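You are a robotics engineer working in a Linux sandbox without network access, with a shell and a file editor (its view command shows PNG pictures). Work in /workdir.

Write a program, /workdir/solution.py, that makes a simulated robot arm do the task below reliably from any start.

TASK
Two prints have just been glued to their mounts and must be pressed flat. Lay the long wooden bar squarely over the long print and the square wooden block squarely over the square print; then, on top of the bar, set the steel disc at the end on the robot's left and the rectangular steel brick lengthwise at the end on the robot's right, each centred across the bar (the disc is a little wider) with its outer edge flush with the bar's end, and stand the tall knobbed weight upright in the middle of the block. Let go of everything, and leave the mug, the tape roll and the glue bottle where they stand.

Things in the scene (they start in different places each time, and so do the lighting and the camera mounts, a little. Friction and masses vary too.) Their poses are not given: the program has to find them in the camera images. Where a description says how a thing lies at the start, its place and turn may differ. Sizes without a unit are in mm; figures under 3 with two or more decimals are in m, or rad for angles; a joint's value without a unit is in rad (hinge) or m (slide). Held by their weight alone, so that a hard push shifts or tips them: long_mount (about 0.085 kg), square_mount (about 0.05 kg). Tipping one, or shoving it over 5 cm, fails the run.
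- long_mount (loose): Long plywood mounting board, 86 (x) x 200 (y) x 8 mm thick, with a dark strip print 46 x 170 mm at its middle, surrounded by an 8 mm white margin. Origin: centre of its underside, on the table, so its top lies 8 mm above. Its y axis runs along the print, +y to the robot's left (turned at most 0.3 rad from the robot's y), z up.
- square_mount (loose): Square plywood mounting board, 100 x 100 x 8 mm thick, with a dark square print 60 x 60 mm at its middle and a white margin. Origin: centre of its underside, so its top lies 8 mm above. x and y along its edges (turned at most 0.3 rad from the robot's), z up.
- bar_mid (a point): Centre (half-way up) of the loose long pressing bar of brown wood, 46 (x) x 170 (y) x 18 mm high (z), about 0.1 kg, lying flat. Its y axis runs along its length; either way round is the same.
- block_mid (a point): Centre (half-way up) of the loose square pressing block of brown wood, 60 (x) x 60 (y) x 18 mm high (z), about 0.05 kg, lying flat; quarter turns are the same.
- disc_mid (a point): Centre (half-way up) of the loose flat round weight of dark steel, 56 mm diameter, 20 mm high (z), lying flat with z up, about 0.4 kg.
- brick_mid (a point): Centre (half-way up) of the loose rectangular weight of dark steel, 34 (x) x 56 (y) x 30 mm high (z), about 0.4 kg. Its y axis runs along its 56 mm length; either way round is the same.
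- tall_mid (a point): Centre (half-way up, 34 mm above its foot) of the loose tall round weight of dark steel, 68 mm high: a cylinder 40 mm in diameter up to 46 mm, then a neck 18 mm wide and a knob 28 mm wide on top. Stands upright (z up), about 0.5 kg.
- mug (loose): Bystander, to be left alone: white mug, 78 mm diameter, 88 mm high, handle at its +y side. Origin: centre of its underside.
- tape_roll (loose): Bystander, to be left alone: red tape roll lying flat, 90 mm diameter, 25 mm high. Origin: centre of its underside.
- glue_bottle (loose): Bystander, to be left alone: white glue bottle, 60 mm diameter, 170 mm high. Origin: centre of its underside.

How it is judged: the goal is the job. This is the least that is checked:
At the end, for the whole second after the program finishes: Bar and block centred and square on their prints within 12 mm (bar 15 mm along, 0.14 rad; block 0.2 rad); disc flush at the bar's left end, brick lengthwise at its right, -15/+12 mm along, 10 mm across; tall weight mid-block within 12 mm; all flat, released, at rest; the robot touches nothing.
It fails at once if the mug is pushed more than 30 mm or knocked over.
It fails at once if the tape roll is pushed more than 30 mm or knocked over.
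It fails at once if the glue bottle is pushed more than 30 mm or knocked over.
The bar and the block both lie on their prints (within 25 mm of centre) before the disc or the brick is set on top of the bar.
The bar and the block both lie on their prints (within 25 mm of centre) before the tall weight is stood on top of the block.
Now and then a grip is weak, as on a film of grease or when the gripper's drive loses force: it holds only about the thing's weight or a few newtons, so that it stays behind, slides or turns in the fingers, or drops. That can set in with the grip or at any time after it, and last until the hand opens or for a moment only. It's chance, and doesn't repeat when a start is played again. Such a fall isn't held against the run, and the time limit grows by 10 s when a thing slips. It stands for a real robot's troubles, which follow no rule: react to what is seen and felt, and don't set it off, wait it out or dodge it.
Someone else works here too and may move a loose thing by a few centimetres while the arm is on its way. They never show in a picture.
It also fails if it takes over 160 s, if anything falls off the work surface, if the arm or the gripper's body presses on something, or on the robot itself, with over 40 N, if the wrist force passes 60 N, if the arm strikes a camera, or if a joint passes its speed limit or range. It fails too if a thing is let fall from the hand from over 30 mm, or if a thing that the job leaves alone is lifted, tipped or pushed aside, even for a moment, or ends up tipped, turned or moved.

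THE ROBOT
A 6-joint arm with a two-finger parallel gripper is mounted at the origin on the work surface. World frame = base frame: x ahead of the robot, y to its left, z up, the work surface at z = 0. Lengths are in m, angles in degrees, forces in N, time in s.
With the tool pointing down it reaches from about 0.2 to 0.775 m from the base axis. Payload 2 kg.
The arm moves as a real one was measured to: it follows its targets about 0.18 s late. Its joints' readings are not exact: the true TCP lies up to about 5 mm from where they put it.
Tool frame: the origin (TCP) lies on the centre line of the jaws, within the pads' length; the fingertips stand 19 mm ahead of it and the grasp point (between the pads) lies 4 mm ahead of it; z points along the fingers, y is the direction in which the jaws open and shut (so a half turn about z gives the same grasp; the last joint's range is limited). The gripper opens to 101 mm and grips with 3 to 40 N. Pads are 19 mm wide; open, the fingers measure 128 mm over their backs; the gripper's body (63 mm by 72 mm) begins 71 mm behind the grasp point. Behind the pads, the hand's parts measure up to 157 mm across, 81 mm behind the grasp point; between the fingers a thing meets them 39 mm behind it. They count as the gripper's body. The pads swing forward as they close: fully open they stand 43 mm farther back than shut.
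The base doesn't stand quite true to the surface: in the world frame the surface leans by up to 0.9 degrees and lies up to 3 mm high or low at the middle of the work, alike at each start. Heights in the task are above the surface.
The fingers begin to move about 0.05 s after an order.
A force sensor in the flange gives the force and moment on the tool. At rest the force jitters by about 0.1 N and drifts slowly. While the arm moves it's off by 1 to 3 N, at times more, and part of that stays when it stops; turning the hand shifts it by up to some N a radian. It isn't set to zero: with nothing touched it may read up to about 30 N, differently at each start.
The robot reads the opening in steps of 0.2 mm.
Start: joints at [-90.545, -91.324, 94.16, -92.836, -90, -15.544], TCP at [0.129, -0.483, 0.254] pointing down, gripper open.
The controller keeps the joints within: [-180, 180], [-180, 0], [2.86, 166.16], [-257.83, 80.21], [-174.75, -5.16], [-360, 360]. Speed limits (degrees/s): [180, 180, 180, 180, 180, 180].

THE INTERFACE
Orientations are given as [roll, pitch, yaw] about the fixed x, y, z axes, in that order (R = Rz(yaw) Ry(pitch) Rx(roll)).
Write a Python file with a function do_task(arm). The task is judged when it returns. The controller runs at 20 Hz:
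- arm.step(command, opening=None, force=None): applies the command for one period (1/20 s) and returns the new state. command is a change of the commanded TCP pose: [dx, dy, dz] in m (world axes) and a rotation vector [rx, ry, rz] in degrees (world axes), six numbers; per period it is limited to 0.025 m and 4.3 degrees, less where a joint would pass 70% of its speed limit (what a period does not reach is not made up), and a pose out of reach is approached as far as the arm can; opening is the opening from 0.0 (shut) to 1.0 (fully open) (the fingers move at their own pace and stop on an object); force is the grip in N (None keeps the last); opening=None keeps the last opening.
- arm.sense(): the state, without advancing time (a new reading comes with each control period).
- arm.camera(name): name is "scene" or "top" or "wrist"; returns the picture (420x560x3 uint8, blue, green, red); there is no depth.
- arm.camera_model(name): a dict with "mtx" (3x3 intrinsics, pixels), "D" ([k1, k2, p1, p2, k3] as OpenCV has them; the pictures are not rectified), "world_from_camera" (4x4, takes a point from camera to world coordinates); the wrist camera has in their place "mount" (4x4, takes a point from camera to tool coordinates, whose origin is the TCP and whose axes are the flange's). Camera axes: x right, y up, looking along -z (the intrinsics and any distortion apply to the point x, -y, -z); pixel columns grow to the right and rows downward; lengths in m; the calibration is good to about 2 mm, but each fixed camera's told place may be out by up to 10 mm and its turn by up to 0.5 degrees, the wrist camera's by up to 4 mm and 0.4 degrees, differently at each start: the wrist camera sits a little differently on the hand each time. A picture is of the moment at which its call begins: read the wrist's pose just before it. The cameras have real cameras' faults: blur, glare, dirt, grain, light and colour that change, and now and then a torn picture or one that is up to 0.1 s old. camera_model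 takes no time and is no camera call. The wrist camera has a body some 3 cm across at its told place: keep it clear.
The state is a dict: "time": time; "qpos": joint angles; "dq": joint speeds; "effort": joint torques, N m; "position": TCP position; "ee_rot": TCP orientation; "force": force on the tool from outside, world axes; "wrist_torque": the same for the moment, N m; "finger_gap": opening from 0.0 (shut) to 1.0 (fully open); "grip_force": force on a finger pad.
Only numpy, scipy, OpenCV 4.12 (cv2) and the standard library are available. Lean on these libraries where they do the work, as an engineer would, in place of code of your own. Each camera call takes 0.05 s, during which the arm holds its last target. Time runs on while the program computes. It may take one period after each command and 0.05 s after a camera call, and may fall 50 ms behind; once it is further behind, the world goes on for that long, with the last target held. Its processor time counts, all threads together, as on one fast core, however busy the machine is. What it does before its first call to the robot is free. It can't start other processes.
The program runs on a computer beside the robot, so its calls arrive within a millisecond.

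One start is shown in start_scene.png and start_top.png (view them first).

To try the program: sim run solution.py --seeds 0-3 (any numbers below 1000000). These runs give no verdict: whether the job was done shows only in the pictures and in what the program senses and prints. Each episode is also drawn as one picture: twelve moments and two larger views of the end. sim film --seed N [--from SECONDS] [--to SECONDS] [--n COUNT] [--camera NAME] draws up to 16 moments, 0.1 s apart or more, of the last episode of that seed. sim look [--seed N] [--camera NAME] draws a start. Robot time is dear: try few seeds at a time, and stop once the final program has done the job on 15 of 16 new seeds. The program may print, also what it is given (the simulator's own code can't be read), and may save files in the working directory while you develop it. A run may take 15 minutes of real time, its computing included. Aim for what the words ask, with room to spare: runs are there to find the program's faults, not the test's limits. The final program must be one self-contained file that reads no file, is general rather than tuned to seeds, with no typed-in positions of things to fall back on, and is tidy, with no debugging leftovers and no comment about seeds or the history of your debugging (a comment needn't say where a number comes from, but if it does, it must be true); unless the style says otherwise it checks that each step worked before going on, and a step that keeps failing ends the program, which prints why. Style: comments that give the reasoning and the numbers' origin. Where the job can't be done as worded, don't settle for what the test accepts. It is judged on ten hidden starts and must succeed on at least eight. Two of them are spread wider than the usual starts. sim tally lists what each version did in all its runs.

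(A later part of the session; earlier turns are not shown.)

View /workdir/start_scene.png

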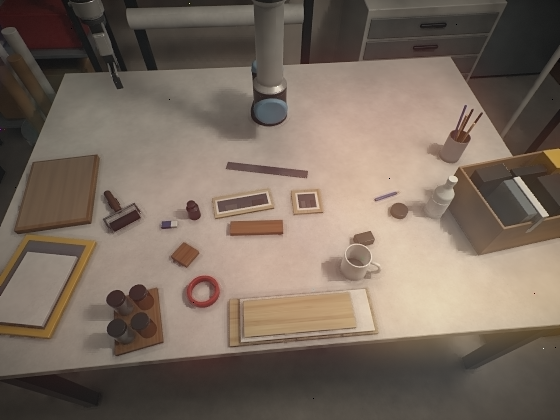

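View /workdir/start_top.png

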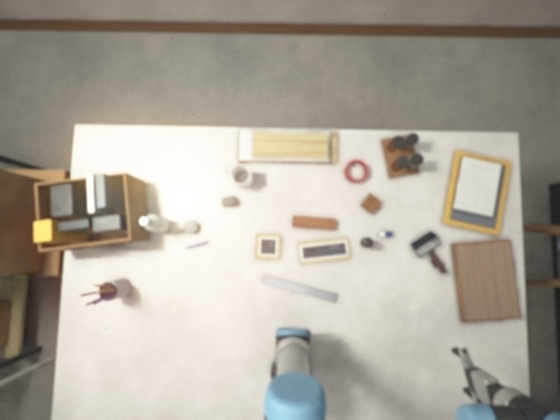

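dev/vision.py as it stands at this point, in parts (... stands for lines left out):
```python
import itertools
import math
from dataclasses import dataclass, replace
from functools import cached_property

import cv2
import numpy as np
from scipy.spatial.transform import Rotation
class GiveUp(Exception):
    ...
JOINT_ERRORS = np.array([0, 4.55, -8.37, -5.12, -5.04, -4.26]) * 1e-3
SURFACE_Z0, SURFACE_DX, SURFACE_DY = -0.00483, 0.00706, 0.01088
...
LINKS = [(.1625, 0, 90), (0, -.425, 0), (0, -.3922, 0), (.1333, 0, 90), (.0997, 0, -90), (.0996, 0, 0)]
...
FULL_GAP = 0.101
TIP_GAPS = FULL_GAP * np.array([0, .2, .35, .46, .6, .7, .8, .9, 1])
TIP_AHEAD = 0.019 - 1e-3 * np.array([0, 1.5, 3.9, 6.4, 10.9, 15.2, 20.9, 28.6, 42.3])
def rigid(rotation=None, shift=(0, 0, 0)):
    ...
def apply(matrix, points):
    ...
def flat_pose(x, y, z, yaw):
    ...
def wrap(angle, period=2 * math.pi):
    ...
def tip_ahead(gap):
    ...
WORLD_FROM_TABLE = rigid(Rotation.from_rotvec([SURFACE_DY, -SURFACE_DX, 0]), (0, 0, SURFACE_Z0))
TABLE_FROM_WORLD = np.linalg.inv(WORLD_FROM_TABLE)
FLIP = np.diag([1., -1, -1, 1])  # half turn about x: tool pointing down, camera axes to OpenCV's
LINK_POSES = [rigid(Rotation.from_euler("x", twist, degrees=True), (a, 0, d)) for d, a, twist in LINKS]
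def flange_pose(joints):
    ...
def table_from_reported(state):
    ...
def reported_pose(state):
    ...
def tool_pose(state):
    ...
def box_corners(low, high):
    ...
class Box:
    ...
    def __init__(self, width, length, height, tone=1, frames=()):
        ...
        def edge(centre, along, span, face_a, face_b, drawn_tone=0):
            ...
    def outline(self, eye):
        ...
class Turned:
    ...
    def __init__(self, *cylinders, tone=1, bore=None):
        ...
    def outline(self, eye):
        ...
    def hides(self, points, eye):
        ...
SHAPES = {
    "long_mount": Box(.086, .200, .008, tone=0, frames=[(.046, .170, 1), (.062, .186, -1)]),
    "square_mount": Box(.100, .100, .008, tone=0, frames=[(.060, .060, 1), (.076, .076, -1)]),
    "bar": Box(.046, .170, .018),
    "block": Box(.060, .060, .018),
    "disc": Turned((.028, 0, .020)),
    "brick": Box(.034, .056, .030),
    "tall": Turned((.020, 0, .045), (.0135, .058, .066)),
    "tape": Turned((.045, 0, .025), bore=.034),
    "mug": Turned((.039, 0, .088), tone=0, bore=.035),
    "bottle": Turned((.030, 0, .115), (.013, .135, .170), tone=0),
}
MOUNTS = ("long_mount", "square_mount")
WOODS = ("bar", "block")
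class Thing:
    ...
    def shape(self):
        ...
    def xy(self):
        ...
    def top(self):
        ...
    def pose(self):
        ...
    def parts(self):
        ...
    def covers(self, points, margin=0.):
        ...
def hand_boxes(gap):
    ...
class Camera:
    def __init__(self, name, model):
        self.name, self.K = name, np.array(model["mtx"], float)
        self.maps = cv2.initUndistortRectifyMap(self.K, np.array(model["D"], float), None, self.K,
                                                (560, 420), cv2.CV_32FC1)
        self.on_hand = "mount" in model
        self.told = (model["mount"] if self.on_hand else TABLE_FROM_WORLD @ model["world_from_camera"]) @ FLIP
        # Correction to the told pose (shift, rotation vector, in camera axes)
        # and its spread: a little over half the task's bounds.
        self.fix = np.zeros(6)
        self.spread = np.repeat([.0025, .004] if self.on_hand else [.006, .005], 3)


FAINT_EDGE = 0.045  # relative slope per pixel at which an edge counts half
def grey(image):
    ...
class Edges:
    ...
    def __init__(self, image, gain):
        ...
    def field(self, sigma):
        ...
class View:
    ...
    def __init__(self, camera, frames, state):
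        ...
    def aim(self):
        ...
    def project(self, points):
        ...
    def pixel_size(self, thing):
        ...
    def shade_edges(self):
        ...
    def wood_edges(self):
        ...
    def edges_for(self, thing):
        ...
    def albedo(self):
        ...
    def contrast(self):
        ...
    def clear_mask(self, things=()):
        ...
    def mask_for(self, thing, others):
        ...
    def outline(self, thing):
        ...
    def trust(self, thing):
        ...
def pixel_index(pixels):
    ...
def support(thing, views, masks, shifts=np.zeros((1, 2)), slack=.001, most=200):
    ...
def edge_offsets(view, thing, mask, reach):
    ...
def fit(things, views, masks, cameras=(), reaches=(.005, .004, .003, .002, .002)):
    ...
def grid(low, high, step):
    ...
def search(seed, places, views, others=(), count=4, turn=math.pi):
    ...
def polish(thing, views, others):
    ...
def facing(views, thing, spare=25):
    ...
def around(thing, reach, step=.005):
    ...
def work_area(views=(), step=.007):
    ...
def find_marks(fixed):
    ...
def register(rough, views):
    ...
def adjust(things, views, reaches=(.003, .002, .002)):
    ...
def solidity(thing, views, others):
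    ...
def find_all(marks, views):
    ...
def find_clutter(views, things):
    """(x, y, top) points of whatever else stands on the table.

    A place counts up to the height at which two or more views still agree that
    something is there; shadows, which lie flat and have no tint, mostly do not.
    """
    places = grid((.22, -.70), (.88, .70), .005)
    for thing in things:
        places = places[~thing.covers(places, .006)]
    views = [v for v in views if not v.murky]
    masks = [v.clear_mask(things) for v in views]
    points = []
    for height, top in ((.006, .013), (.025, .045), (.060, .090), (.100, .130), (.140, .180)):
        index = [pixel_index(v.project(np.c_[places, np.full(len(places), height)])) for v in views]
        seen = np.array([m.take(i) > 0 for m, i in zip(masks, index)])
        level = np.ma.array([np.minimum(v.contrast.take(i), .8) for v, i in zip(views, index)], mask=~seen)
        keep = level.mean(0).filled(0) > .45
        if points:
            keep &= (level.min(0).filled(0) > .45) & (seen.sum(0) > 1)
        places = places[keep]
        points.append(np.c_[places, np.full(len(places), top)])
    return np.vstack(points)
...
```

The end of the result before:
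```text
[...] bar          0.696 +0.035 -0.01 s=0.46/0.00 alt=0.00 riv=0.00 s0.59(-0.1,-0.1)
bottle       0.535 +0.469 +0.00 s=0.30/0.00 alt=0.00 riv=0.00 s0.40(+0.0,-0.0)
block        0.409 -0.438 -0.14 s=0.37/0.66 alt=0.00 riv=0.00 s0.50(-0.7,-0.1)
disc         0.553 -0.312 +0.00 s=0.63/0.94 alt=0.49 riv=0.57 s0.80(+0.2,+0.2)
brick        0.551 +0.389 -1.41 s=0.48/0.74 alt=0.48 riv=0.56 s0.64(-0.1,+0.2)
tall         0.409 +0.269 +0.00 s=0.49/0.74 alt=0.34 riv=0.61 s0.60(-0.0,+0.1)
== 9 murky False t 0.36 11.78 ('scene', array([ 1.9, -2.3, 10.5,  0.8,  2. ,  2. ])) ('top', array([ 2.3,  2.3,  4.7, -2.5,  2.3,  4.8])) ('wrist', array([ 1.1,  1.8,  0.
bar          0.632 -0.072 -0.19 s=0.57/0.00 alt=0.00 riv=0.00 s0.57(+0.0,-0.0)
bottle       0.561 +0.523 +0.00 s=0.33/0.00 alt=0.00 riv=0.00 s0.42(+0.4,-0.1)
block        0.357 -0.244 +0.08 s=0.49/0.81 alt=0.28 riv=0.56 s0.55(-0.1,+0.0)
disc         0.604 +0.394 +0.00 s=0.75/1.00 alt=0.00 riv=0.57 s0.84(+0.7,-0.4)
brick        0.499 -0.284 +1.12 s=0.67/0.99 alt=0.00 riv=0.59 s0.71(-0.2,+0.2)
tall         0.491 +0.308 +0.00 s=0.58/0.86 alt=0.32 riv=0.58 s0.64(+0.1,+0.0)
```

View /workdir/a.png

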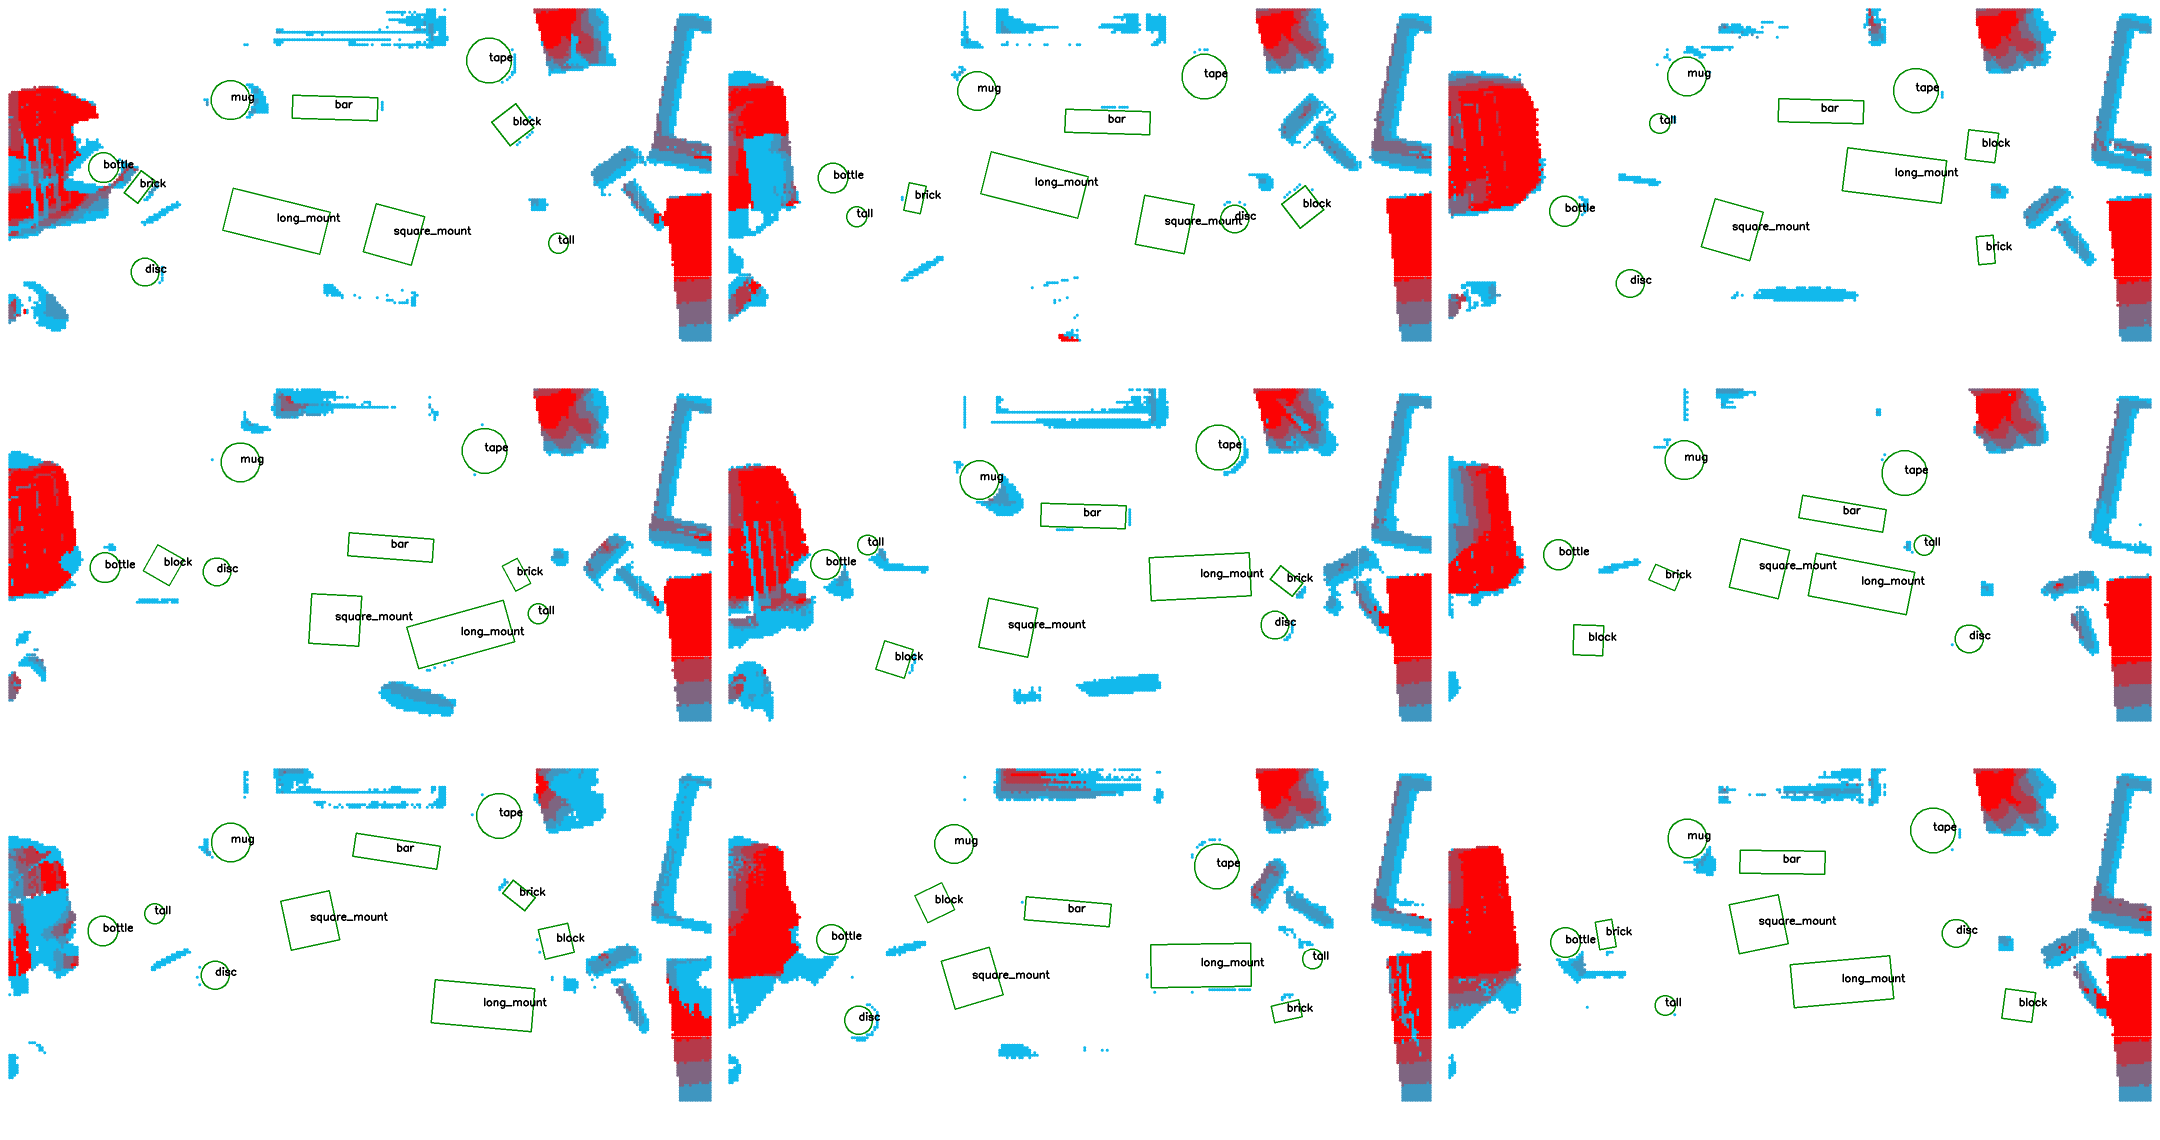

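```bash
cd /workdir; sed -i 's/places = places\[~thing.covers(places, .006)\]/places = places[~thing.covers(places, .011)]  # a thing'"'"'s own shadow is darkest next to it/; s/else \[.006, .005\]/else [.008, .005]/' dev/vision.py
cat > dev/control.py <<'E'


# --------------------------------------------------------------------- motion

PERIOD = 0.05
GRIP_FORCE = 30  # several times the 5 N that the heaviest piece weighs


class Slipped(Exception):
    """The jaws have closed further than the thing they held allows."""


def hand_pose(x, y, z, yaw, pitch=0.):
    """The tool pointing down, its camera towards `yaw`, then swung by `pitch` about the jaws' axis."""
    return flat_pose(x, y, z, yaw) @ rigid(Rotation.from_rotvec([0, pitch, 0])) @ FLIP


class Hand:
    """Moves the tool through targets (x, y, z, yaw, pitch) given above the surface."""

    def __init__(self, arm):
        self.arm, self.state = arm, arm.sense()
        self.cameras = {name: Camera(name, arm.camera_model(name)) for name in ("scene", "top", "wrist")}
        self.commanded = reported_pose(self.state)
        pose = tool_pose(self.state)
        self.target = np.r_[pose[:3, 3], math.atan2(pose[1, 0], pose[0, 0]), 0]
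        self.opening = 1.
        self.held_gap = None

    @property
    def gap(self):
        return self.state["finger_gap"] * FULL_GAP

    def step(self, target=None):
        if target is not None:
            self.target = np.array(target, float)
        wanted = np.linalg.inv(table_from_reported(self.state)) @ hand_pose(*self.target)
        turn = Rotation.from_matrix(wanted[:3, :3] @ self.commanded[:3, :3].T).as_rotvec(degrees=True)
        self.state = self.arm.step(np.r_[wanted[:3, 3] - self.commanded[:3, 3], turn],
                                   opening=self.opening, force=GRIP_FORCE)
        self.commanded = wanted
        # The arm's load is too noisy to miss a wooden piece by; the jaws' gap is not.
        if self.held_gap is not None and self.gap < self.held_gap - .003:
            self.held_gap = None
            raise Slipped

    def move(self, target, speed=.30):
        """A straight move with an eased start and stop, whose peak speed is 1.5 times the mean."""
        start, change = self.target, np.array(target, float) - self.target
        distance = np.linalg.norm(change[:3])
        # Turns stay under 75 of the allowed 86 degrees a second, accelerations under 1.5 m/s2.
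        seconds = max(distance / speed, 1.5 * np.linalg.norm(change[3:]) / math.radians(75),
                      math.sqrt(6 * distance / 1.5))
        for t in np.linspace(0, 1, math.ceil(seconds / PERIOD) + 1)[1:]:
            self.step(start + change * t * t * (3 - 2 * t))

    def move_to_height(self, z, speed=.20):
        self.move(np.r_[self.target[:2], z, self.target[3:]], speed)

    def settle(self):
        """Wait out the arm's lag, and make up for any command that the controller cut short."""
        for _ in range(3):
            for _ in range(20):
                self.step()
                if np.abs(self.state["dq"]).max() < .5:
                    break
            miss = reported_pose(self.state) - self.commanded
            if np.linalg.norm(miss[:3, 3]) < .001 and np.abs(miss[:3, :3]).max() < .01:
                return
            self.commanded, target = reported_pose(self.state), self.target
            self.target = target + np.r_[miss[:3, 3], 0, 0]
            self.move(target)
        raise GiveUp(f"the arm does not reach {self.target.round(3)}")

    def feel_down(self, z, speed, threshold):
        """Creep down to `z`; on meeting something, back off to it and return True.

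        Contact is stiff (about 40 N/mm) and the arm lags, so creeping at 4 mm/s
        peaked at 15 N: 10 mm/s is the most that leaves room under 60 N.
        """
        forces = [self.state["force"][2]]
        for _ in range(math.ceil(max(self.target[2] - z, 0) / speed / PERIOD) + 3):
            self.step(np.r_[self.target[:2], max(z, self.target[2] - speed * PERIOD), self.target[3:]])
            # The reading wanders, so only a rise over the last half second counts.
            if self.state["force"][2] - np.median(forces[-10:]) > threshold:
                contact = np.r_[self.target[:2], tool_pose(self.state)[2, 3], self.target[3:]]
                self.step(contact + (0, 0, .003, 0, 0))
                self.step(contact + (0, 0, .0002, 0, 0))
                return True
            forces.append(self.state["force"][2])
        return False

    def set_gap(self, gap):
        """Order a gap; the fingers get there during the following steps."""
        self.opening = min(gap / FULL_GAP, 1.)

    def wait_for_fingers(self):
        gaps = []
        while len(gaps) < 4 or (abs(gaps[-1] - gaps[-4]) > .0003 and len(gaps) < 40):
            self.step()
            gaps.append(self.gap)

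    def look(self, *names):
        """A view from each named camera, the hand at rest."""
        self.settle()
        bursts = [(self.cameras[name], [self.arm.camera(name) for _ in range(3 if name == "wrist" else 4)])
                  for name in names]
        self.step()
        return [View(camera, frames, self.state) for camera, frames in bursts]


# ------------------------------------------------------------------- planning

@dataclass(frozen=True)
class Grip:
    """How to hold a thing: the jaws' turn from its yaw, its width there, the gap to
    approach with, and the TCP's height above its underside."""
    turn: float
    width: float
    gap: float
    height: float

    def target(self, thing, near_yaw, lift=0.):
        yaw = near_yaw + wrap(thing.yaw + self.turn - near_yaw)
        return np.array([thing.x, thing.y, thing.z + self.height + lift, yaw, 0])

    def boxes(self):
        """What the hand sweeps as it closes: as wide as when open, reaching as low as when shut."""
        boxes, shut = hand_boxes(self.gap), hand_boxes(self.width)
        boxes[:, 1, 2] = shut[:, 1, 2]
        return boxes


def footprint(thing):
    """(x, y, top) points all over a thing; the mug's include its handle on the +y side."""
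    if thing.name == "mug":
        handle = replace(thing, name="disc", y=thing.y + .045, z=thing.top - SHAPES["disc"].height)
        return np.vstack([footprint(replace(thing, name="tape", z=thing.top - SHAPES["tape"].height)),
                          footprint(handle)])
    half = thing.shape.size[:2] / 2
    local = grid(-half, half, 1)[:0]
    local = np.array(list(itertools.product(*(np.linspace(-h, h, math.ceil(h / .003) + 1) for h in half))))
    points = local @ thing.pose[:2, :2].T + thing.xy
    points = points[thing.covers(points, .001)]
    return np.c_[points, np.full(len(points), thing.top)]


def plan_distances(boxes, target, points):
    """Seen from above: the distance from each box of the upright hand to each point."""
    local = (points[:, :2] - target[:2]) @ hand_pose(*target)[:2, :2]
    outside = np.maximum(np.maximum(boxes[:, None, 0, :2] - local, local - boxes[:, None, 1, :2]), 0)
    return np.hypot(outside[..., 0], outside[..., 1])


def clearance(boxes, target, points):
    """The sideways room, up to 30 mm, between the hand at `target` and points that reach its level."""
    points = points[np.abs(points[:, :2] - target[:2]).max(1) < .15]
    level = points[:, 2] > (target[2] - boxes[:, 1, 2] - .0015)[:, None]
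    return plan_distances(boxes, target, points)[level].min(initial=.030)


def travel_height(boxes, start, end, points, headroom):
    """The least TCP height at which the hand passes over everything within 12 mm of its way."""
    height = headroom + boxes[:, 1, 2].max()
    count = math.ceil(np.linalg.norm(end[:2] - start[:2]) / .015 + abs(end[3] - start[3]) / .15) + 2
    for target in np.linspace(start, end, count):
        near = points[np.abs(points[:, :2] - target[:2]).max(1) < .13]
        needed = near[:, 2] + headroom + boxes[:, 1, 2, None]
        height = needed[plan_distances(boxes, target, near) < .012].max(initial=height)
    return height


def grips_for(thing):
    """Every way to take a thing from above, each with a cost for what it gives up."""
    shape = thing.shape
    if shape.period:
        sides = [(k * math.pi / 2, shape.size[(k + 1) % 2]) for k in range(4)]
    else:
        sides = [(k * math.pi / 12, shape.size[0]) for k in range(24)]
    for turn, width in sides:
        if width > .07:
            continue
        # The fingertips pass 2.5 mm over the support, or over a mount or low clutter
        # beside the thing, as long as 7 mm of it is still between the pads.  Its top must
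        # stay 5 mm short of the palm, 35 mm behind the TCP.
        heights = {max(tips + tip_ahead(width), shape.height - .030) for tips in (.0025, .0105, .0155)
                   if tips < shape.height - .007}
        for height in heights:
            for spare in (.018, .010):
                cost = 150 * (height - min(heights)) + (spare < .018) * 1.5 + 20 * (width - shape.size[0])
                yield Grip(turn, width, width + spare, height), cost


# ----------------------------------------------------------------------- task

# What each piece goes on, in the order of work: both wooden pieces before any weight.
SUPPORTS = {"bar": "long_mount", "block": "square_mount", "disc": "bar", "brick": "bar", "tall": "block"}
SEEN = 0.25  # the least score at which a thing counts as found; true fits score 0.4 to 0.8


class Job:
    def __init__(self, arm):
        self.hand = Hand(arm)
        self.things, self.home, self.clutter = {}, {}, np.zeros((0, 3))
        self.tries, self.placings = Counter(), Counter()
        self.accepted = set()

    def say(self, text):
        print(f"{self.hand.state['time']:6.1f} s  {text}")

    # ---- seeing

    def survey(self):
        """Look over the table from five places, register the cameras and find everything."""
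        hand = self.hand
        views = hand.look("scene", "top")
        marks = find_marks(views)
        right, left = sorted(marks[:2], key=lambda mount: mount.y)
        # The mounts show even in a dark wrist picture, and seeing them with the
        # hand turned both ways tells the wrist camera's own offset.  At this
        # height the hand clears the bottle, the tallest thing, by over 100 mm.
        stops = [(right.x, right.y + .02, -80), (.52, -.30, -15), (.55, 0, 0), (.50, .36, 15),
                 (left.x, left.y - .02, 85)]
        for x, y, yaw in stops:
            hand.move((x, y, .28, math.radians(yaw), 0), speed=.35)
            views += hand.look("wrist")
        things = find_all(marks, views)
        for thing in things:
            if thing.name in (*SUPPORTS, *MOUNTS) and thing.score < SEEN:
                raise GiveUp(f"cannot find the {thing.name}")
        self.things = {t.name: t for t in things}
        self.home = dict(self.things)
        self.clutter = find_clutter(views, things)
        self.say("found " + ", ".join(f"{t.name} ({t.x:.3f}, {t.y:.3f})" for t in things))

    def observe(self, *names):
        """Find the named things afresh, and any other that is no longer where it was.

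        Returns whether all the named ones were seen.
        """
        views = self.hand.look("scene", "wrist")
        seen = [self.relocate(name, views) for name in names]
        for thing in list(self.things.values()):
            if thing.name not in names and self.hand_is_near(thing) and not self.is_held(thing):
                mask = views[0].mask_for(thing, self.things.values())
                score, sight = support(thing, views[:1], [mask])
                if sight[0] > 1 and score[0] < .5 * thing.score:
                    self.relocate(thing.name, views)
        return all(seen)

    def hand_is_near(self, thing):
        return np.linalg.norm(thing.xy - self.hand.target[:2]) < .30

    def is_held(self, thing):
        return self.hand.held_gap is not None and thing.name == self.carried

    def relocate(self, name, views):
        old, others = self.things[name], list(self.things.values())
        stayed = polish(old, views, others)
        # Someone may have moved it by a few centimetres; another place has to be clearly better.
        moved, = search(old, around(old, .070), views, others, count=1, turn=.6)
        best = moved if moved.score > stayed.score + .04 else stayed
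        LOG(name, old, stayed, moved)
        if best.score < SEEN:
            return False
        if np.linalg.norm(best.xy - old.xy) > .012:
            self.say(f"the {name} is {1e3 * np.linalg.norm(best.xy - old.xy):.0f} mm from where it was")
        self.things[name] = best
        return True

    def find_again(self, name):
        """Search for a piece that fell or is not where expected, on the table and on the stacks."""
        hand, lost = self.hand, self.things.pop(name)
        hand.set_gap(.070)
        hand.move_to_height(.26)
        hand.set_gap(FULL_GAP)
        hand.wait_for_fingers()
        views, others = hand.look("scene", "wrist"), list(self.things.values())
        for places in (around(lost, .130), work_area(views[:1], .006)):
            options = search(replace(lost, z=0), places, views, others, count=3)
            for base in others:
                on_base = places[base.covers(places)]
                if base.name in SUPPORTS.values() and len(on_base):
                    options += search(replace(lost, z=base.top), on_base, views, others, count=1)
            best = max(options, key=lambda t: t.score + .5 * solidity(t, [v for v in views if not v.murky], others))
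            LOG(name, *options)
            if best.score > SEEN + .05:
                self.things[name] = best
                self.say(f"found the {name} again at ({best.x:.3f}, {best.y:.3f})")
                return
        raise GiveUp(f"cannot find the {name} again")

    # ---- the goal

    def goal(self, name):
        base = self.things[SUPPORTS[name]]
        xy = base.xy
        if base.name == "bar":
            leftwards = base.pose[:2, 1] * np.sign(base.pose[1, 1])
            inset = (base.shape.size[1] - SHAPES[name].size[1]) / 2  # outer edge flush with the end
            xy = xy + leftwards * (inset if name == "disc" else -inset)
        return Thing(name, *xy, base.yaw, base.top)

    def misfit(self, name):
        """How far the piece is from its goal: its centre's offset, or its corners' turn if that is more."""
        thing, goal = self.things[name], self.goal(name)
        if abs(thing.z - goal.z) > .001:
            return math.inf
        turn = wrap(thing.yaw - goal.yaw, thing.shape.period) if thing.shape.period else 0
        return max(np.linalg.norm(thing.xy - goal.xy), abs(turn) * max(thing.shape.radius, .060))

    def next_move(self):
        """The next (piece, whether it is only to be put aside), or None when all is in place."""
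        for name in SUPPORTS:
            # A piece over 4 mm out is placed again; after that, or once accepted, it
            # may be up to 8 mm out, still inside the task's 10 mm.
            strict = name not in self.accepted and self.placings[name] < 2 and self.hand.state["time"] < 120
            if self.misfit(name) < (.004 if strict else .008):
                self.accepted.add(name)
                continue
            thing = self.things[name]
            riders = [t.name for t in self.things.values() if t.z > thing.z and thing.covers(t.xy)[0]]
            return (riders[0], True) if riders else (name, False)
        return None

    # ---- moving pieces

    def obstacles(self, but=None):
        return np.vstack([footprint(t) for t in self.things.values() if t.name != but])

    def travel(self, end, boxes, headroom, but=None, speed=.30):
        """Up, across and down to `end`, no higher than the things on the way ask."""
        hand = self.hand
        height = max(end[2], travel_height(boxes, hand.target, end, np.vstack([self.obstacles(but), self.clutter]),
                                           headroom))
        if height > hand.target[2] + .001:
            hand.move_to_height(height)
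        hand.move(np.r_[end[:2], height, end[3:]], speed)
        hand.move(end, .20)

    def choose_grip(self, thing, goal):
        """The grip with the most room around it and the least turning; also its yaw and its room."""
        solid, best = self.obstacles(thing.name), (math.inf,)
        crowding = lambda room, wanted: max(0, 1 - room / wanted) ** 2
        rooms = {}
        for grip, cost in grips_for(thing):
            boxes = grip.boxes()
            pick = grip.target(thing, self.hand.target[3])
            pick[3] = wrap(pick[3]) if abs(pick[3]) > 3.5 else pick[3]  # far from the last joint's limits
            room = clearance(boxes, pick, solid)
            # Clutter is known less surely, so it is given more room but is less feared.
            cost += 30 * crowding(room, .012) + 100 * (room < .002) + .3 * abs(pick[3] - self.hand.target[3])
            clutter_room = clearance(boxes, pick, self.clutter)
            cost += 8 * crowding(clutter_room, .030)
            if cost < best[0]:
                cost += self.choose_release(grip, goal, pick[3], solid)[0]
                if cost < best[0]:
                    best = cost, grip, pick[3], min(room, clutter_room)
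        return best[1:]

    def choose_release(self, grip, goal, yaw, solid):
        """(cost, hand target) for setting the gripped piece down as `goal`, in any of its equal turns."""
        period, boxes, options = goal.shape.period or math.pi / 6, grip.boxes(), []
        for k in range(round(2 * math.pi / period)):
            target = grip.target(replace(goal, yaw=goal.yaw + k * period), yaw)
            room = clearance(boxes, target, solid)
            options.append((30 * max(0, 1 - room / .012) ** 2 + 100 * (room < .002) + .5 * abs(target[3] - yaw)
                            + 10 * (abs(target[3]) > 3.5), target))
        return min(options, key=lambda option: option[0])

    def pick(self, name, goal):
        """Take hold of a piece; returns the grip, or None if that did not work."""
        hand = self.hand
        # Look from above, then from just over the piece until it is found where
        # expected: the descent must not meet a piece that someone has moved.
        for headroom in (.070, .018, .018, .018):
            thing = self.things[name]
            if headroom > .05 or shift > .006:
                grip, yaw, room = self.choose_grip(thing, goal)
            hand.set_gap(grip.gap)
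            lift = thing.shape.height + headroom + tip_ahead(grip.gap) - grip.height
            above = grip.target(thing, yaw, lift)
            if headroom > .05 or shift > .006:
                self.travel(above, hand_boxes(max(grip.gap, hand.gap)), .040 if headroom > .05 else .015)
            else:
                hand.move(above)
            if not self.observe(name):
                self.say(f"the {name} is not where it was")
                self.find_again(name)
                return None
            shift = np.linalg.norm(self.things[name].xy - thing.xy)
            if headroom < .05 and shift < .006:
                break
        else:
            return None

        thing = self.things[name]
        low = grip.target(thing, yaw)
        LOG('grip', grip, yaw, room)
        # The last stretch, where unseen clutter could be under a fingertip, is felt;
        # all of it when the way is tight or the piece may be lying askew.
        careful = room < .004 or self.tries[name] > 1
        felt_from = (thing.top + .006 if careful else .015) + tip_ahead(grip.gap)
        hand.move(np.r_[low[:2], above[2], low[3:]])
        hand.move_to_height(max(felt_from, low[2]), .10)
        hand.settle()
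        if hand.feel_down(low[2], .010, 4) and hand.target[2] > low[2] + .001:
            self.say(f"a fingertip met something beside the {name}")
            tips = [apply(hand_pose(*hand.target), np.array([0, side * (grip.gap / 2 + .007), tip_ahead(grip.gap)]))
                    for side in (-1, 1)]
            self.clutter = np.vstack([self.clutter, *tips])
            hand.move(above)
            return None
        hand.set_gap(0)
        hand.wait_for_fingers()
        if abs(hand.gap - grip.width) > .005:
            self.say(f"the jaws shut to {1e3 * hand.gap:.0f} mm on the {name}, not {1e3 * grip.width:.0f}")
            self.let_go(grip, thing)
            return None
        hand.held_gap, self.carried = hand.gap, name
        return grip

    def let_go(self, grip, thing):
        hand = self.hand
        hand.held_gap = None
        hand.set_gap(grip.gap)
        hand.wait_for_fingers()
        hand.move_to_height(max(hand.target[2], thing.top + tip_ahead(grip.gap)) + .050)

    def put(self, name, grip, goal_now, sag):
        """Carry the held piece to its goal and feel it down; it may hang up to `sag` lower than when taken."""
        hand, shape = self.hand, self.things[name].shape
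        solid = self.obstacles(name)
        half = np.abs(flat_pose(0, 0, 0, grip.turn if shape.period else 0)[:2, :2]) @ shape.size[:2] / 2
        boxes = np.vstack([hand_boxes(grip.width), [[(*-half, 0), (*half, grip.height + sag)]]])
        base = SUPPORTS[name]
        for _ in range(3):
            goal = goal_now()
            _, low = self.choose_release(grip, goal, hand.target[3], solid)
            # Carried low and at a moderate pace, a piece that slips falls only a little way.
            self.travel(low + (0, 0, sag + .010, 0, 0), boxes, .008, but=name, speed=.20)
            turn = low[3] - grip.turn
            self.things[name] = replace(goal, z=goal.z + sag + .010, yaw=turn)
            if not self.observe(*([SUPPORTS[base]] if base in SUPPORTS else []), base):
                self.say(f"the {base} cannot be made out past the hand; relying on the last look")
            solid = self.obstacles(name)
            if np.linalg.norm(goal_now().xy - goal.xy) < .006:
                break
        goal = goal_now()
        turn = goal.yaw + wrap(turn - goal.yaw, shape.period or 1e-9 + math.pi / 6)
        low = grip.target(replace(goal, yaw=turn), low[3])
        hand.move(low + (0, 0, sag + .002, 0, 0))
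        hand.settle()
        if hand.feel_down(low[2] + .0015, .010, 4):
            hand.move_to_height(hand.target[2] + .001)
            hand.settle()
        # 7 N is more than any piece weighs, and presses one that hangs askew flat.
        if not hand.feel_down(low[2] - .004, .004, 7):
            self.say(f"the {name} met nothing at the {base}'s height")
            hand.feel_down(grip.height - .002, .008, 7)
        LOG('contact', round(1e3*(hand.target[2] - low[2]),1))
        self.things[name] = replace(goal, yaw=turn)

    def transfer(self, name, aside):
        hand = self.hand
        goal_now = (lambda: self.home[name]) if aside else (lambda: self.goal(name))
        grip = self.pick(name, goal_now())
        if grip is None:
            return
        # A piece can slide down unnoticed by as much as the pads overlap it.
        sag = min(self.things[name].shape.height, .046) - grip.height + tip_ahead(grip.width)
        while True:
            try:
                self.put(name, grip, goal_now, sag)
                break
            except Slipped:
                hand.wait_for_fingers()
                if hand.gap < .008:
                    self.say(f"the {name} slipped out of the fingers")
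                    self.things[name] = replace(self.things[name], x=hand.target[0], y=hand.target[1])
                    self.find_again(name)
                    return
                self.say(f"the {name} has shifted in the fingers")
                hand.held_gap, sag = hand.gap, self.things[name].shape.height
        self.let_go(grip, self.things[name])
        self.placings[name] += 1
        if not self.observe(SUPPORTS[name], name):
            self.find_again(name)
        self.say(f"set the {name} down, {1e3 * self.misfit(name):.1f} mm from its goal")

    def run(self):
        self.survey()
        for _ in range(3):
            while (move := self.next_move()) is not None:
                self.tries[move[0]] += 1
                if self.tries[move[0]] > 5:
                    raise GiveUp(f"the {move[0]} is still not in place after five tries")
                self.transfer(*move)
            # With the hand out of the way, see that nothing was disturbed on the way.
            middle = (self.things["bar"].xy + self.things["block"].xy) / 2
            self.travel(np.r_[middle - (.03, 0), .25, 0, 0], hand_boxes(self.hand.gap), .040)
            seen = self.observe(*MOUNTS, *SUPPORTS)
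            if seen and self.next_move() is None:
                self.say("done; off by " + ", ".join(f"{n} {1e3 * self.misfit(n):.1f}" for n in SUPPORTS) + " mm")
                return
        raise GiveUp("the last look does not confirm that everything is in place")


def do_task(arm):
    cv2.setNumThreads(1)  # the time of all threads counts, and small pictures gain nothing from more
    job = Job(arm)
    try:
        job.run()
    except GiveUp as reason:
        job.say(f"stopping: {reason}")
E
sed -i 's/^import math$/import math\nfrom collections import Counter/' dev/vision.py
cat > dev/rec.py <<'E'

import pickle, os
def LOG(*a):
    f=lambda t:(f'({t.x*1e3:.1f},{t.y*1e3:.1f},{t.z*1e3:.0f},{t.yaw:.3f} s{t.score:.2f})' if isinstance(t,Thing) else str(t))
    print('        ',*map(f,a))
class Rec:
    def __init__(s,arm): s.a=arm; s.shots=[]; s.log=[]
    def sense(s): return s.a.sense()
    def camera_model(s,n): return s.a.camera_model(n)
    def step(s,*a,**k):
        st=s.a.step(*a,**k); s.log.append((st,k.get('opening'))); return st
    def camera(s,n):
        st=s.a.sense(); im=s.a.camera(n); s.shots.append((n,st,im)); return im
_do=do_task
_obs=Job.observe
SNAP=[]
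def _o(self,*n):
    r=_obs(self,*n); SNAP.append((len(self.hand.arm.shots),n,[tuple(vars(t).values()) for t in self.things.values()],{k:c.fix for k,c in self.hand.cameras.items()})); return r
Job.observe=_o
def do_task(arm):
    r=Rec(arm)
    try: _do(r)
    finally:
        i=0
        while os.path.exists(f'/workdir/data/run_{i}.pk'): i+=1
        pickle.dump(dict(models={n:arm.camera_model(n) for n in('scene','top','wrist')},shots=r.shots,log=r.log,snap=SNAP),open(f'/workdir/data/run_{i}.pk','wb')); print('saved run',i)
E
cat dev/vision.py dev/control.py dev/rec.py > dev/try.py; sim run dev/try.py --seeds 0
```

```text
seed 0: stopped at 96.47 s: the program stopped with an error, or used up its computing time (96.47 s, 4.12 s of it while the program computed)
  peaks (forces smoothed over 0.04 s; joint_speed as a share of its limit): {'wrist_N': 11.54, 'joint_speed': 0.57}
  printed:
    Traceback (most recent call last):
      File "/workdir/dev/try.py", line 1219, in do_task
        pickle.dump(dict(models={n:arm.camera_model(n) for n in('scene','top','wrist')},shots=r.shots,log=r.log,snap=SNAP),open(f'/workdir/data/run_{i}.pk','wb')); print('saved run',i)
        ~~~~~~~~~~~^^^^^^^^^^^^^^^^^^^^^^^^^^^^^^^^^^^^^^^^^^^^^^^^^^^^^^^^^^^^^^^^^^^^^^^^^^^^^^^^^^^^^^^^^^^^^^^^^^^^^^^^^^^^^^^^^^^^^^^^^^^^^^^^^^^^^^^^^^^^^^^
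    OSError: [Errno 27] File too large
      11.6 s  found long_mount (0.436, 0.121), square_mount (0.473, -0.127), bar (0.632, 0.056), tape (0.737, -0.249), mug (0.719, 0.249), bottle (0.515, 0.513), block (0.591, 0.320), disc (0.440, 0.325), brick (0.469, -0.437), tall (0.482, -0.347)
             bar (632.1,56.1,0,0.158 s0.61) (632.1,55.3,0,0.159 s0.53) (632.1,55.3,0,0.159 s0.53)
             bar (632.1,55.3,0,0.159 s0.53) (632.1,55.5,0,0.161 s0.55) (632.1,55.5,0,0.161 s0.55)
             grip Grip(turn=1.5707963267948966, width=np.float64(0.046), gap=np.float64(0.064), height=0.015203510351035105) 1.7291384857444756 0.03
             long_mount (436.4,120.6,0,-0.290 s0.63) (437.0,120.7,0,-0.292 s0.36) (437.0,120.7,0,-0.292 s0.36)
             contact 0.5
             long_mount (437.0,120.7,0,-0.292 s0.36) (437.0,120.7,0,-0.290 s0.36) (437.0,120.8,0,-0.290 s0.36)
             bar (437.0,120.7,8,-0.290 s0.00) (437.5,122.0,8,-0.296 s0.54) (437.5,122.0,8,-0.296 s0.54)
      26.4 s  set the bar down, 1.3 mm from its goal
             block (590.9,320.0,0,0.504 s0.59) (590.7,319.4,0,0.506 s0.62) (590.7,319.4,0,0.506 s0.62)
             block (590.7,319.4,0,0.506 s0.62) (590.5,319.0,0,0.506 s0.58) (590.5,319.0,0,0.506 s0.58)
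             grip Grip(turn=0.0, width=np.float64(0.06), gap=np.float64(0.078), height=0.010790947666195193) 0.504136703928511 0.03
             square_mount (473.4,-126.6,0,0.139 s0.64) (473.6,-127.4,0,0.144 s0.47) (473.6,-127.4,0,0.144 s0.47)
             contact 0.3
             square_mount (473.6,-127.4,0,0.144 s0.47) (473.5,-126.9,0,0.139 s0.42) (473.1,-126.5,0,0.114 s0.43)
             block (473.6,-127.4,8,0.139 s0.00) (473.3,-127.5,8,0.136 s0.57) (473.3,-127.5,8,0.136 s0.57)
      39.7 s  set the block down, 0.7 mm from its goal
             disc (439.9,325.2,0,0.000 s0.64) (439.8,325.0,0,0.000 s0.74) (439.8,325.0,0,0.000 s0.74)
             disc (439.8,325.0,0,0.000 s0.74) (439.3,324.6,0,0.000 s0.68) (439.3,324.6,0,0.000 s0.68)
             grip Grip(turn=0.2617993877991494, width=np.float64(0.056), gap=np.float64(0.074), height=0.012063932107496464) 0.2617993877991496 0.03
      46.4 s  the disc slipped out of the fingers
             disc (440.0,324.9,0,0.000 s0.67) (440.0,324.9,0,0.000 s0.66) (441.8,320.1,0,0.000 s0.43) (473.5,185.5,26,0.000 s0.18)
      48.4 s  found the disc again at (0.440, 0.325)
             disc (440.0,324.9,0,0.000 s0.67) (439.6,325.0,0,0.000 s0.74) (439.6,325.0,0,0.000 s0.74)
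             disc (439.6,325.0,0,0.000 s0.74) (439.2,324.6,0,0.000 s0.69) (439.2,324.6,0,0.000 s0.69)
             grip Grip(turn=0.2617993877991494, width=np.float64(0.056), gap=np.float64(0.074), height=0.012063932107496464) 0.2617993877991496 0.03
             long_mount (437.0,120.7,0,-0.290 s0.36) (436.6,120.1,0,-0.290 s0.33) (436.7,120.2,0,-0.290 s0.33)
             bar (437.5,122.0,8,-0.296 s0.54) (436.5,122.1,8,-0.298 s0.47) (436.5,122.1,8,-0.298 s0.47)
             contact 0.7
             bar (436.5,122.1,8,-0.298 s0.47) (437.0,121.9,8,-0.290 s0.50) (437.0,121.9,8,-0.290 s0.50)
             disc (453.3,176.5,26,-0.296 s0.00) (453.6,176.5,26,-0.296 s0.56) (453.6,176.5,26,-0.296 s0.56)
      61.8 s  set the disc down, 0.3 mm from its goal
             brick (468.6,-437.5,0,-1.074 s0.74) (468.9,-437.3,0,-1.077 s0.70) (468.9,-437.3,0,-1.077 s0.70)
             brick (468.9,-437.3,0,-1.077 s0.70) (468.1,-437.7,0,-1.075 s0.75) (468.1,-437.7,0,-1.075 s0.75)
             grip Grip(turn=1.5707963267948966, width=np.float64(0.034), gap=np.float64(0.052000000000000005), height=0.01781386138613861) 0.496817284516748 0.02528764414263072
             long_mount (436.6,120.1,0,-0.290 s0.33) (436.1,116.9,0,-0.290 s0.29) (436.6,118.5,0,-0.289 s0.30)
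             bar (437.0,121.9,8,-0.290 s0.50) (437.5,121.7,8,-0.296 s0.45) (437.5,121.7,8,-0.296 s0.45)
             contact 0.2
             bar (437.5,121.7,8,-0.296 s0.45) (437.3,121.2,8,-0.291 s0.51) (437.3,121.2,8,-0.291 s0.51)
             brick (420.9,67.2,26,-0.290 s0.00) (421.1,67.3,26,-0.282 s0.52) (421.1,67.3,26,-0.282 s0.52)
      79.0 s  set the brick down, 0.7 mm from its goal
             tall (481.9,-347.0,0,0.000 s0.58) (482.0,-347.0,0,0.000 s0.55) (482.0,-347.0,0,0.000 s0.55)
             tall (482.0,-347.0,0,0.000 s0.55) (482.0,-347.3,0,0.000 s0.64) (482.0,-347.3,0,0.000 s0.64)
             grip Grip(turn=1.5707963267948966, width=np.float64(0.04), gap=np.float64(0.057999999999999996), height=0.036000000000000004) 1.5707963267948966 0.03
             square_mount (473.5,-126.9,0,0.139 s0.42) (473.7,-126.5,0,0.136 s0.39) (473.7,-126.5,0,0.136 s0.39)
             block (473.3,-127.5,8,0.136 s0.57) (473.6,-127.1,8,0.135 s0.53) (473.6,-127.1,8,0.135 s0.53)
             contact 0.5
             block (473.6,-127.1,8,0.135 s0.53) (473.6,-126.8,8,0.140 s0.51) (473.6,-126.8,8,0.140 s0.51)
             tall (473.6,-127.1,26,0.136 s0.00) (473.6,-126.7,26,0.136 s0.49) (473.6,-126.7,26,0.136 s0.49)
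      92.7 s  set the tall down, 0.1 mm from its goal
             long_mount (436.1,116.9,0,-0.290 s0.29) (436.6,120.1,0,-0.286 s0.31) (436.8,120.1,0,-0.287 s0.31)
             square_mount (473.7,-126.5,0,0.136 s0.39) (473.7,-126.7,0,0.139 s0.41) (473.7,-126.7,0,0.139 s0.41)
             bar (437.3,121.2,8,-0.291 s0.51) (436.7,121.3,8,-0.292 s0.45) (436.7,121.3,8,-0.292 s0.45)
             block (473.6,-126.8,8,0.140 s0.51) (474.0,-127.2,8,0.132 s0.49) (474.0,-127.2,8,0.132 s0.49)
             disc (453.6,176.5,26,-0.296 s0.56) (453.5,176.2,26,-0.296 s0.44) (453.5,176.2,26,-0.296 s0.44)
             brick (421.1,67.3,26,-0.282 s0.52) (421.1,67.2,26,-0.274 s0.45) (421.1,67.2,26,-0.274 s0.45)
             tall (473.6,-126.7,26,0.136 s0.49) (473.8,-127.0,26,0.136 s0.48) (473.8,-127.0,26,0.136 s0.48)
      96.3 s  done; off by bar 1.2, block 0.5, disc 0.5, brick 1.1, tall 0.3 mm
seed 0 drawn, picture: /workdir/pics/film_14_0.png
1 run
```

View /workdir/pics/film_14_0.png

```bash
cd /workdir; ls -la data/run_0.pk; rm data/run_0.pk; python3 - <<'E'
s=open('dev/rec.py').read()
s=s.replace("s.shots.append((n,st,im)); return im","s.shots.append((n,st,im)); return im")
s=s.replace("""        pickle.dump(dict(models={n:arm.camera_model(n) for n in('scene','top','wrist')},shots=r.shots,log=r.log,snap=SNAP),open(f'/workdir/data/run_{i}.pk','wb')); print('saved run',i)""",
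"""        pickle.dump(dict(models={n:arm.camera_model(n) for n in('scene','top','wrist')},shots=[x[:2] for x in r.shots],log=r.log,snap=SNAP),open(f'/workdir/data/run_{i}.pk','wb')); print('saved run',i)
        for k in range(0,len(r.shots),40): np.save(f'/workdir/data/run_{i}_{k//40}.npy',np.array([x[2] for x in r.shots[k:k+40]]))""")
open('dev/rec.py','w').write(s)
E
df -h /workdir | tail -1
```

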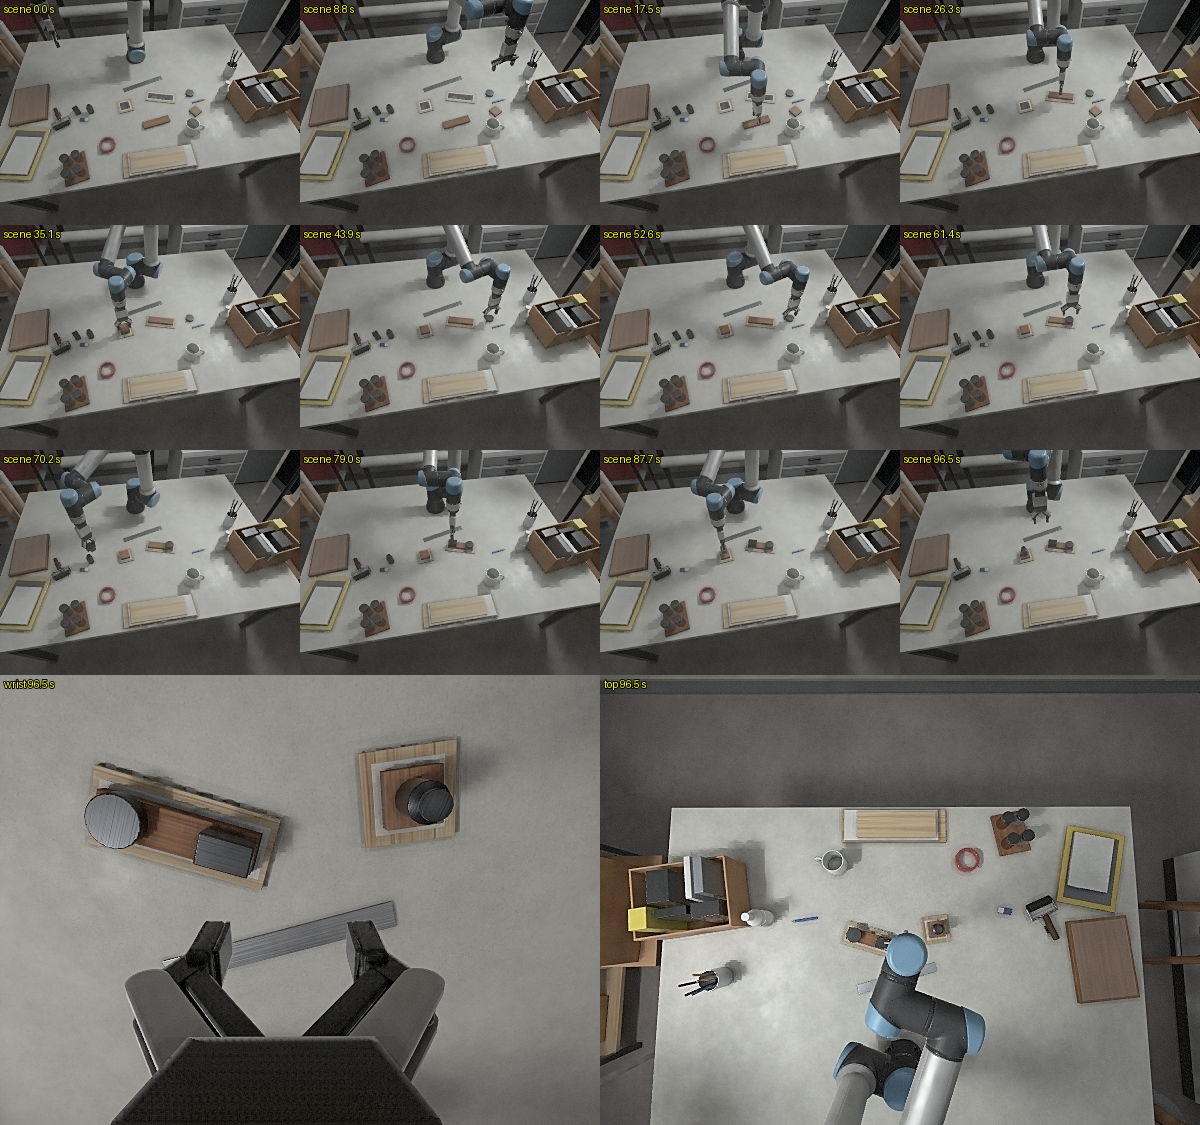

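```text
-rw-r--r-- 1 agent agent 67108864 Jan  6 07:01 data/run_0.pk
/dev/vda        252G  2.4G   79G   3% /
```

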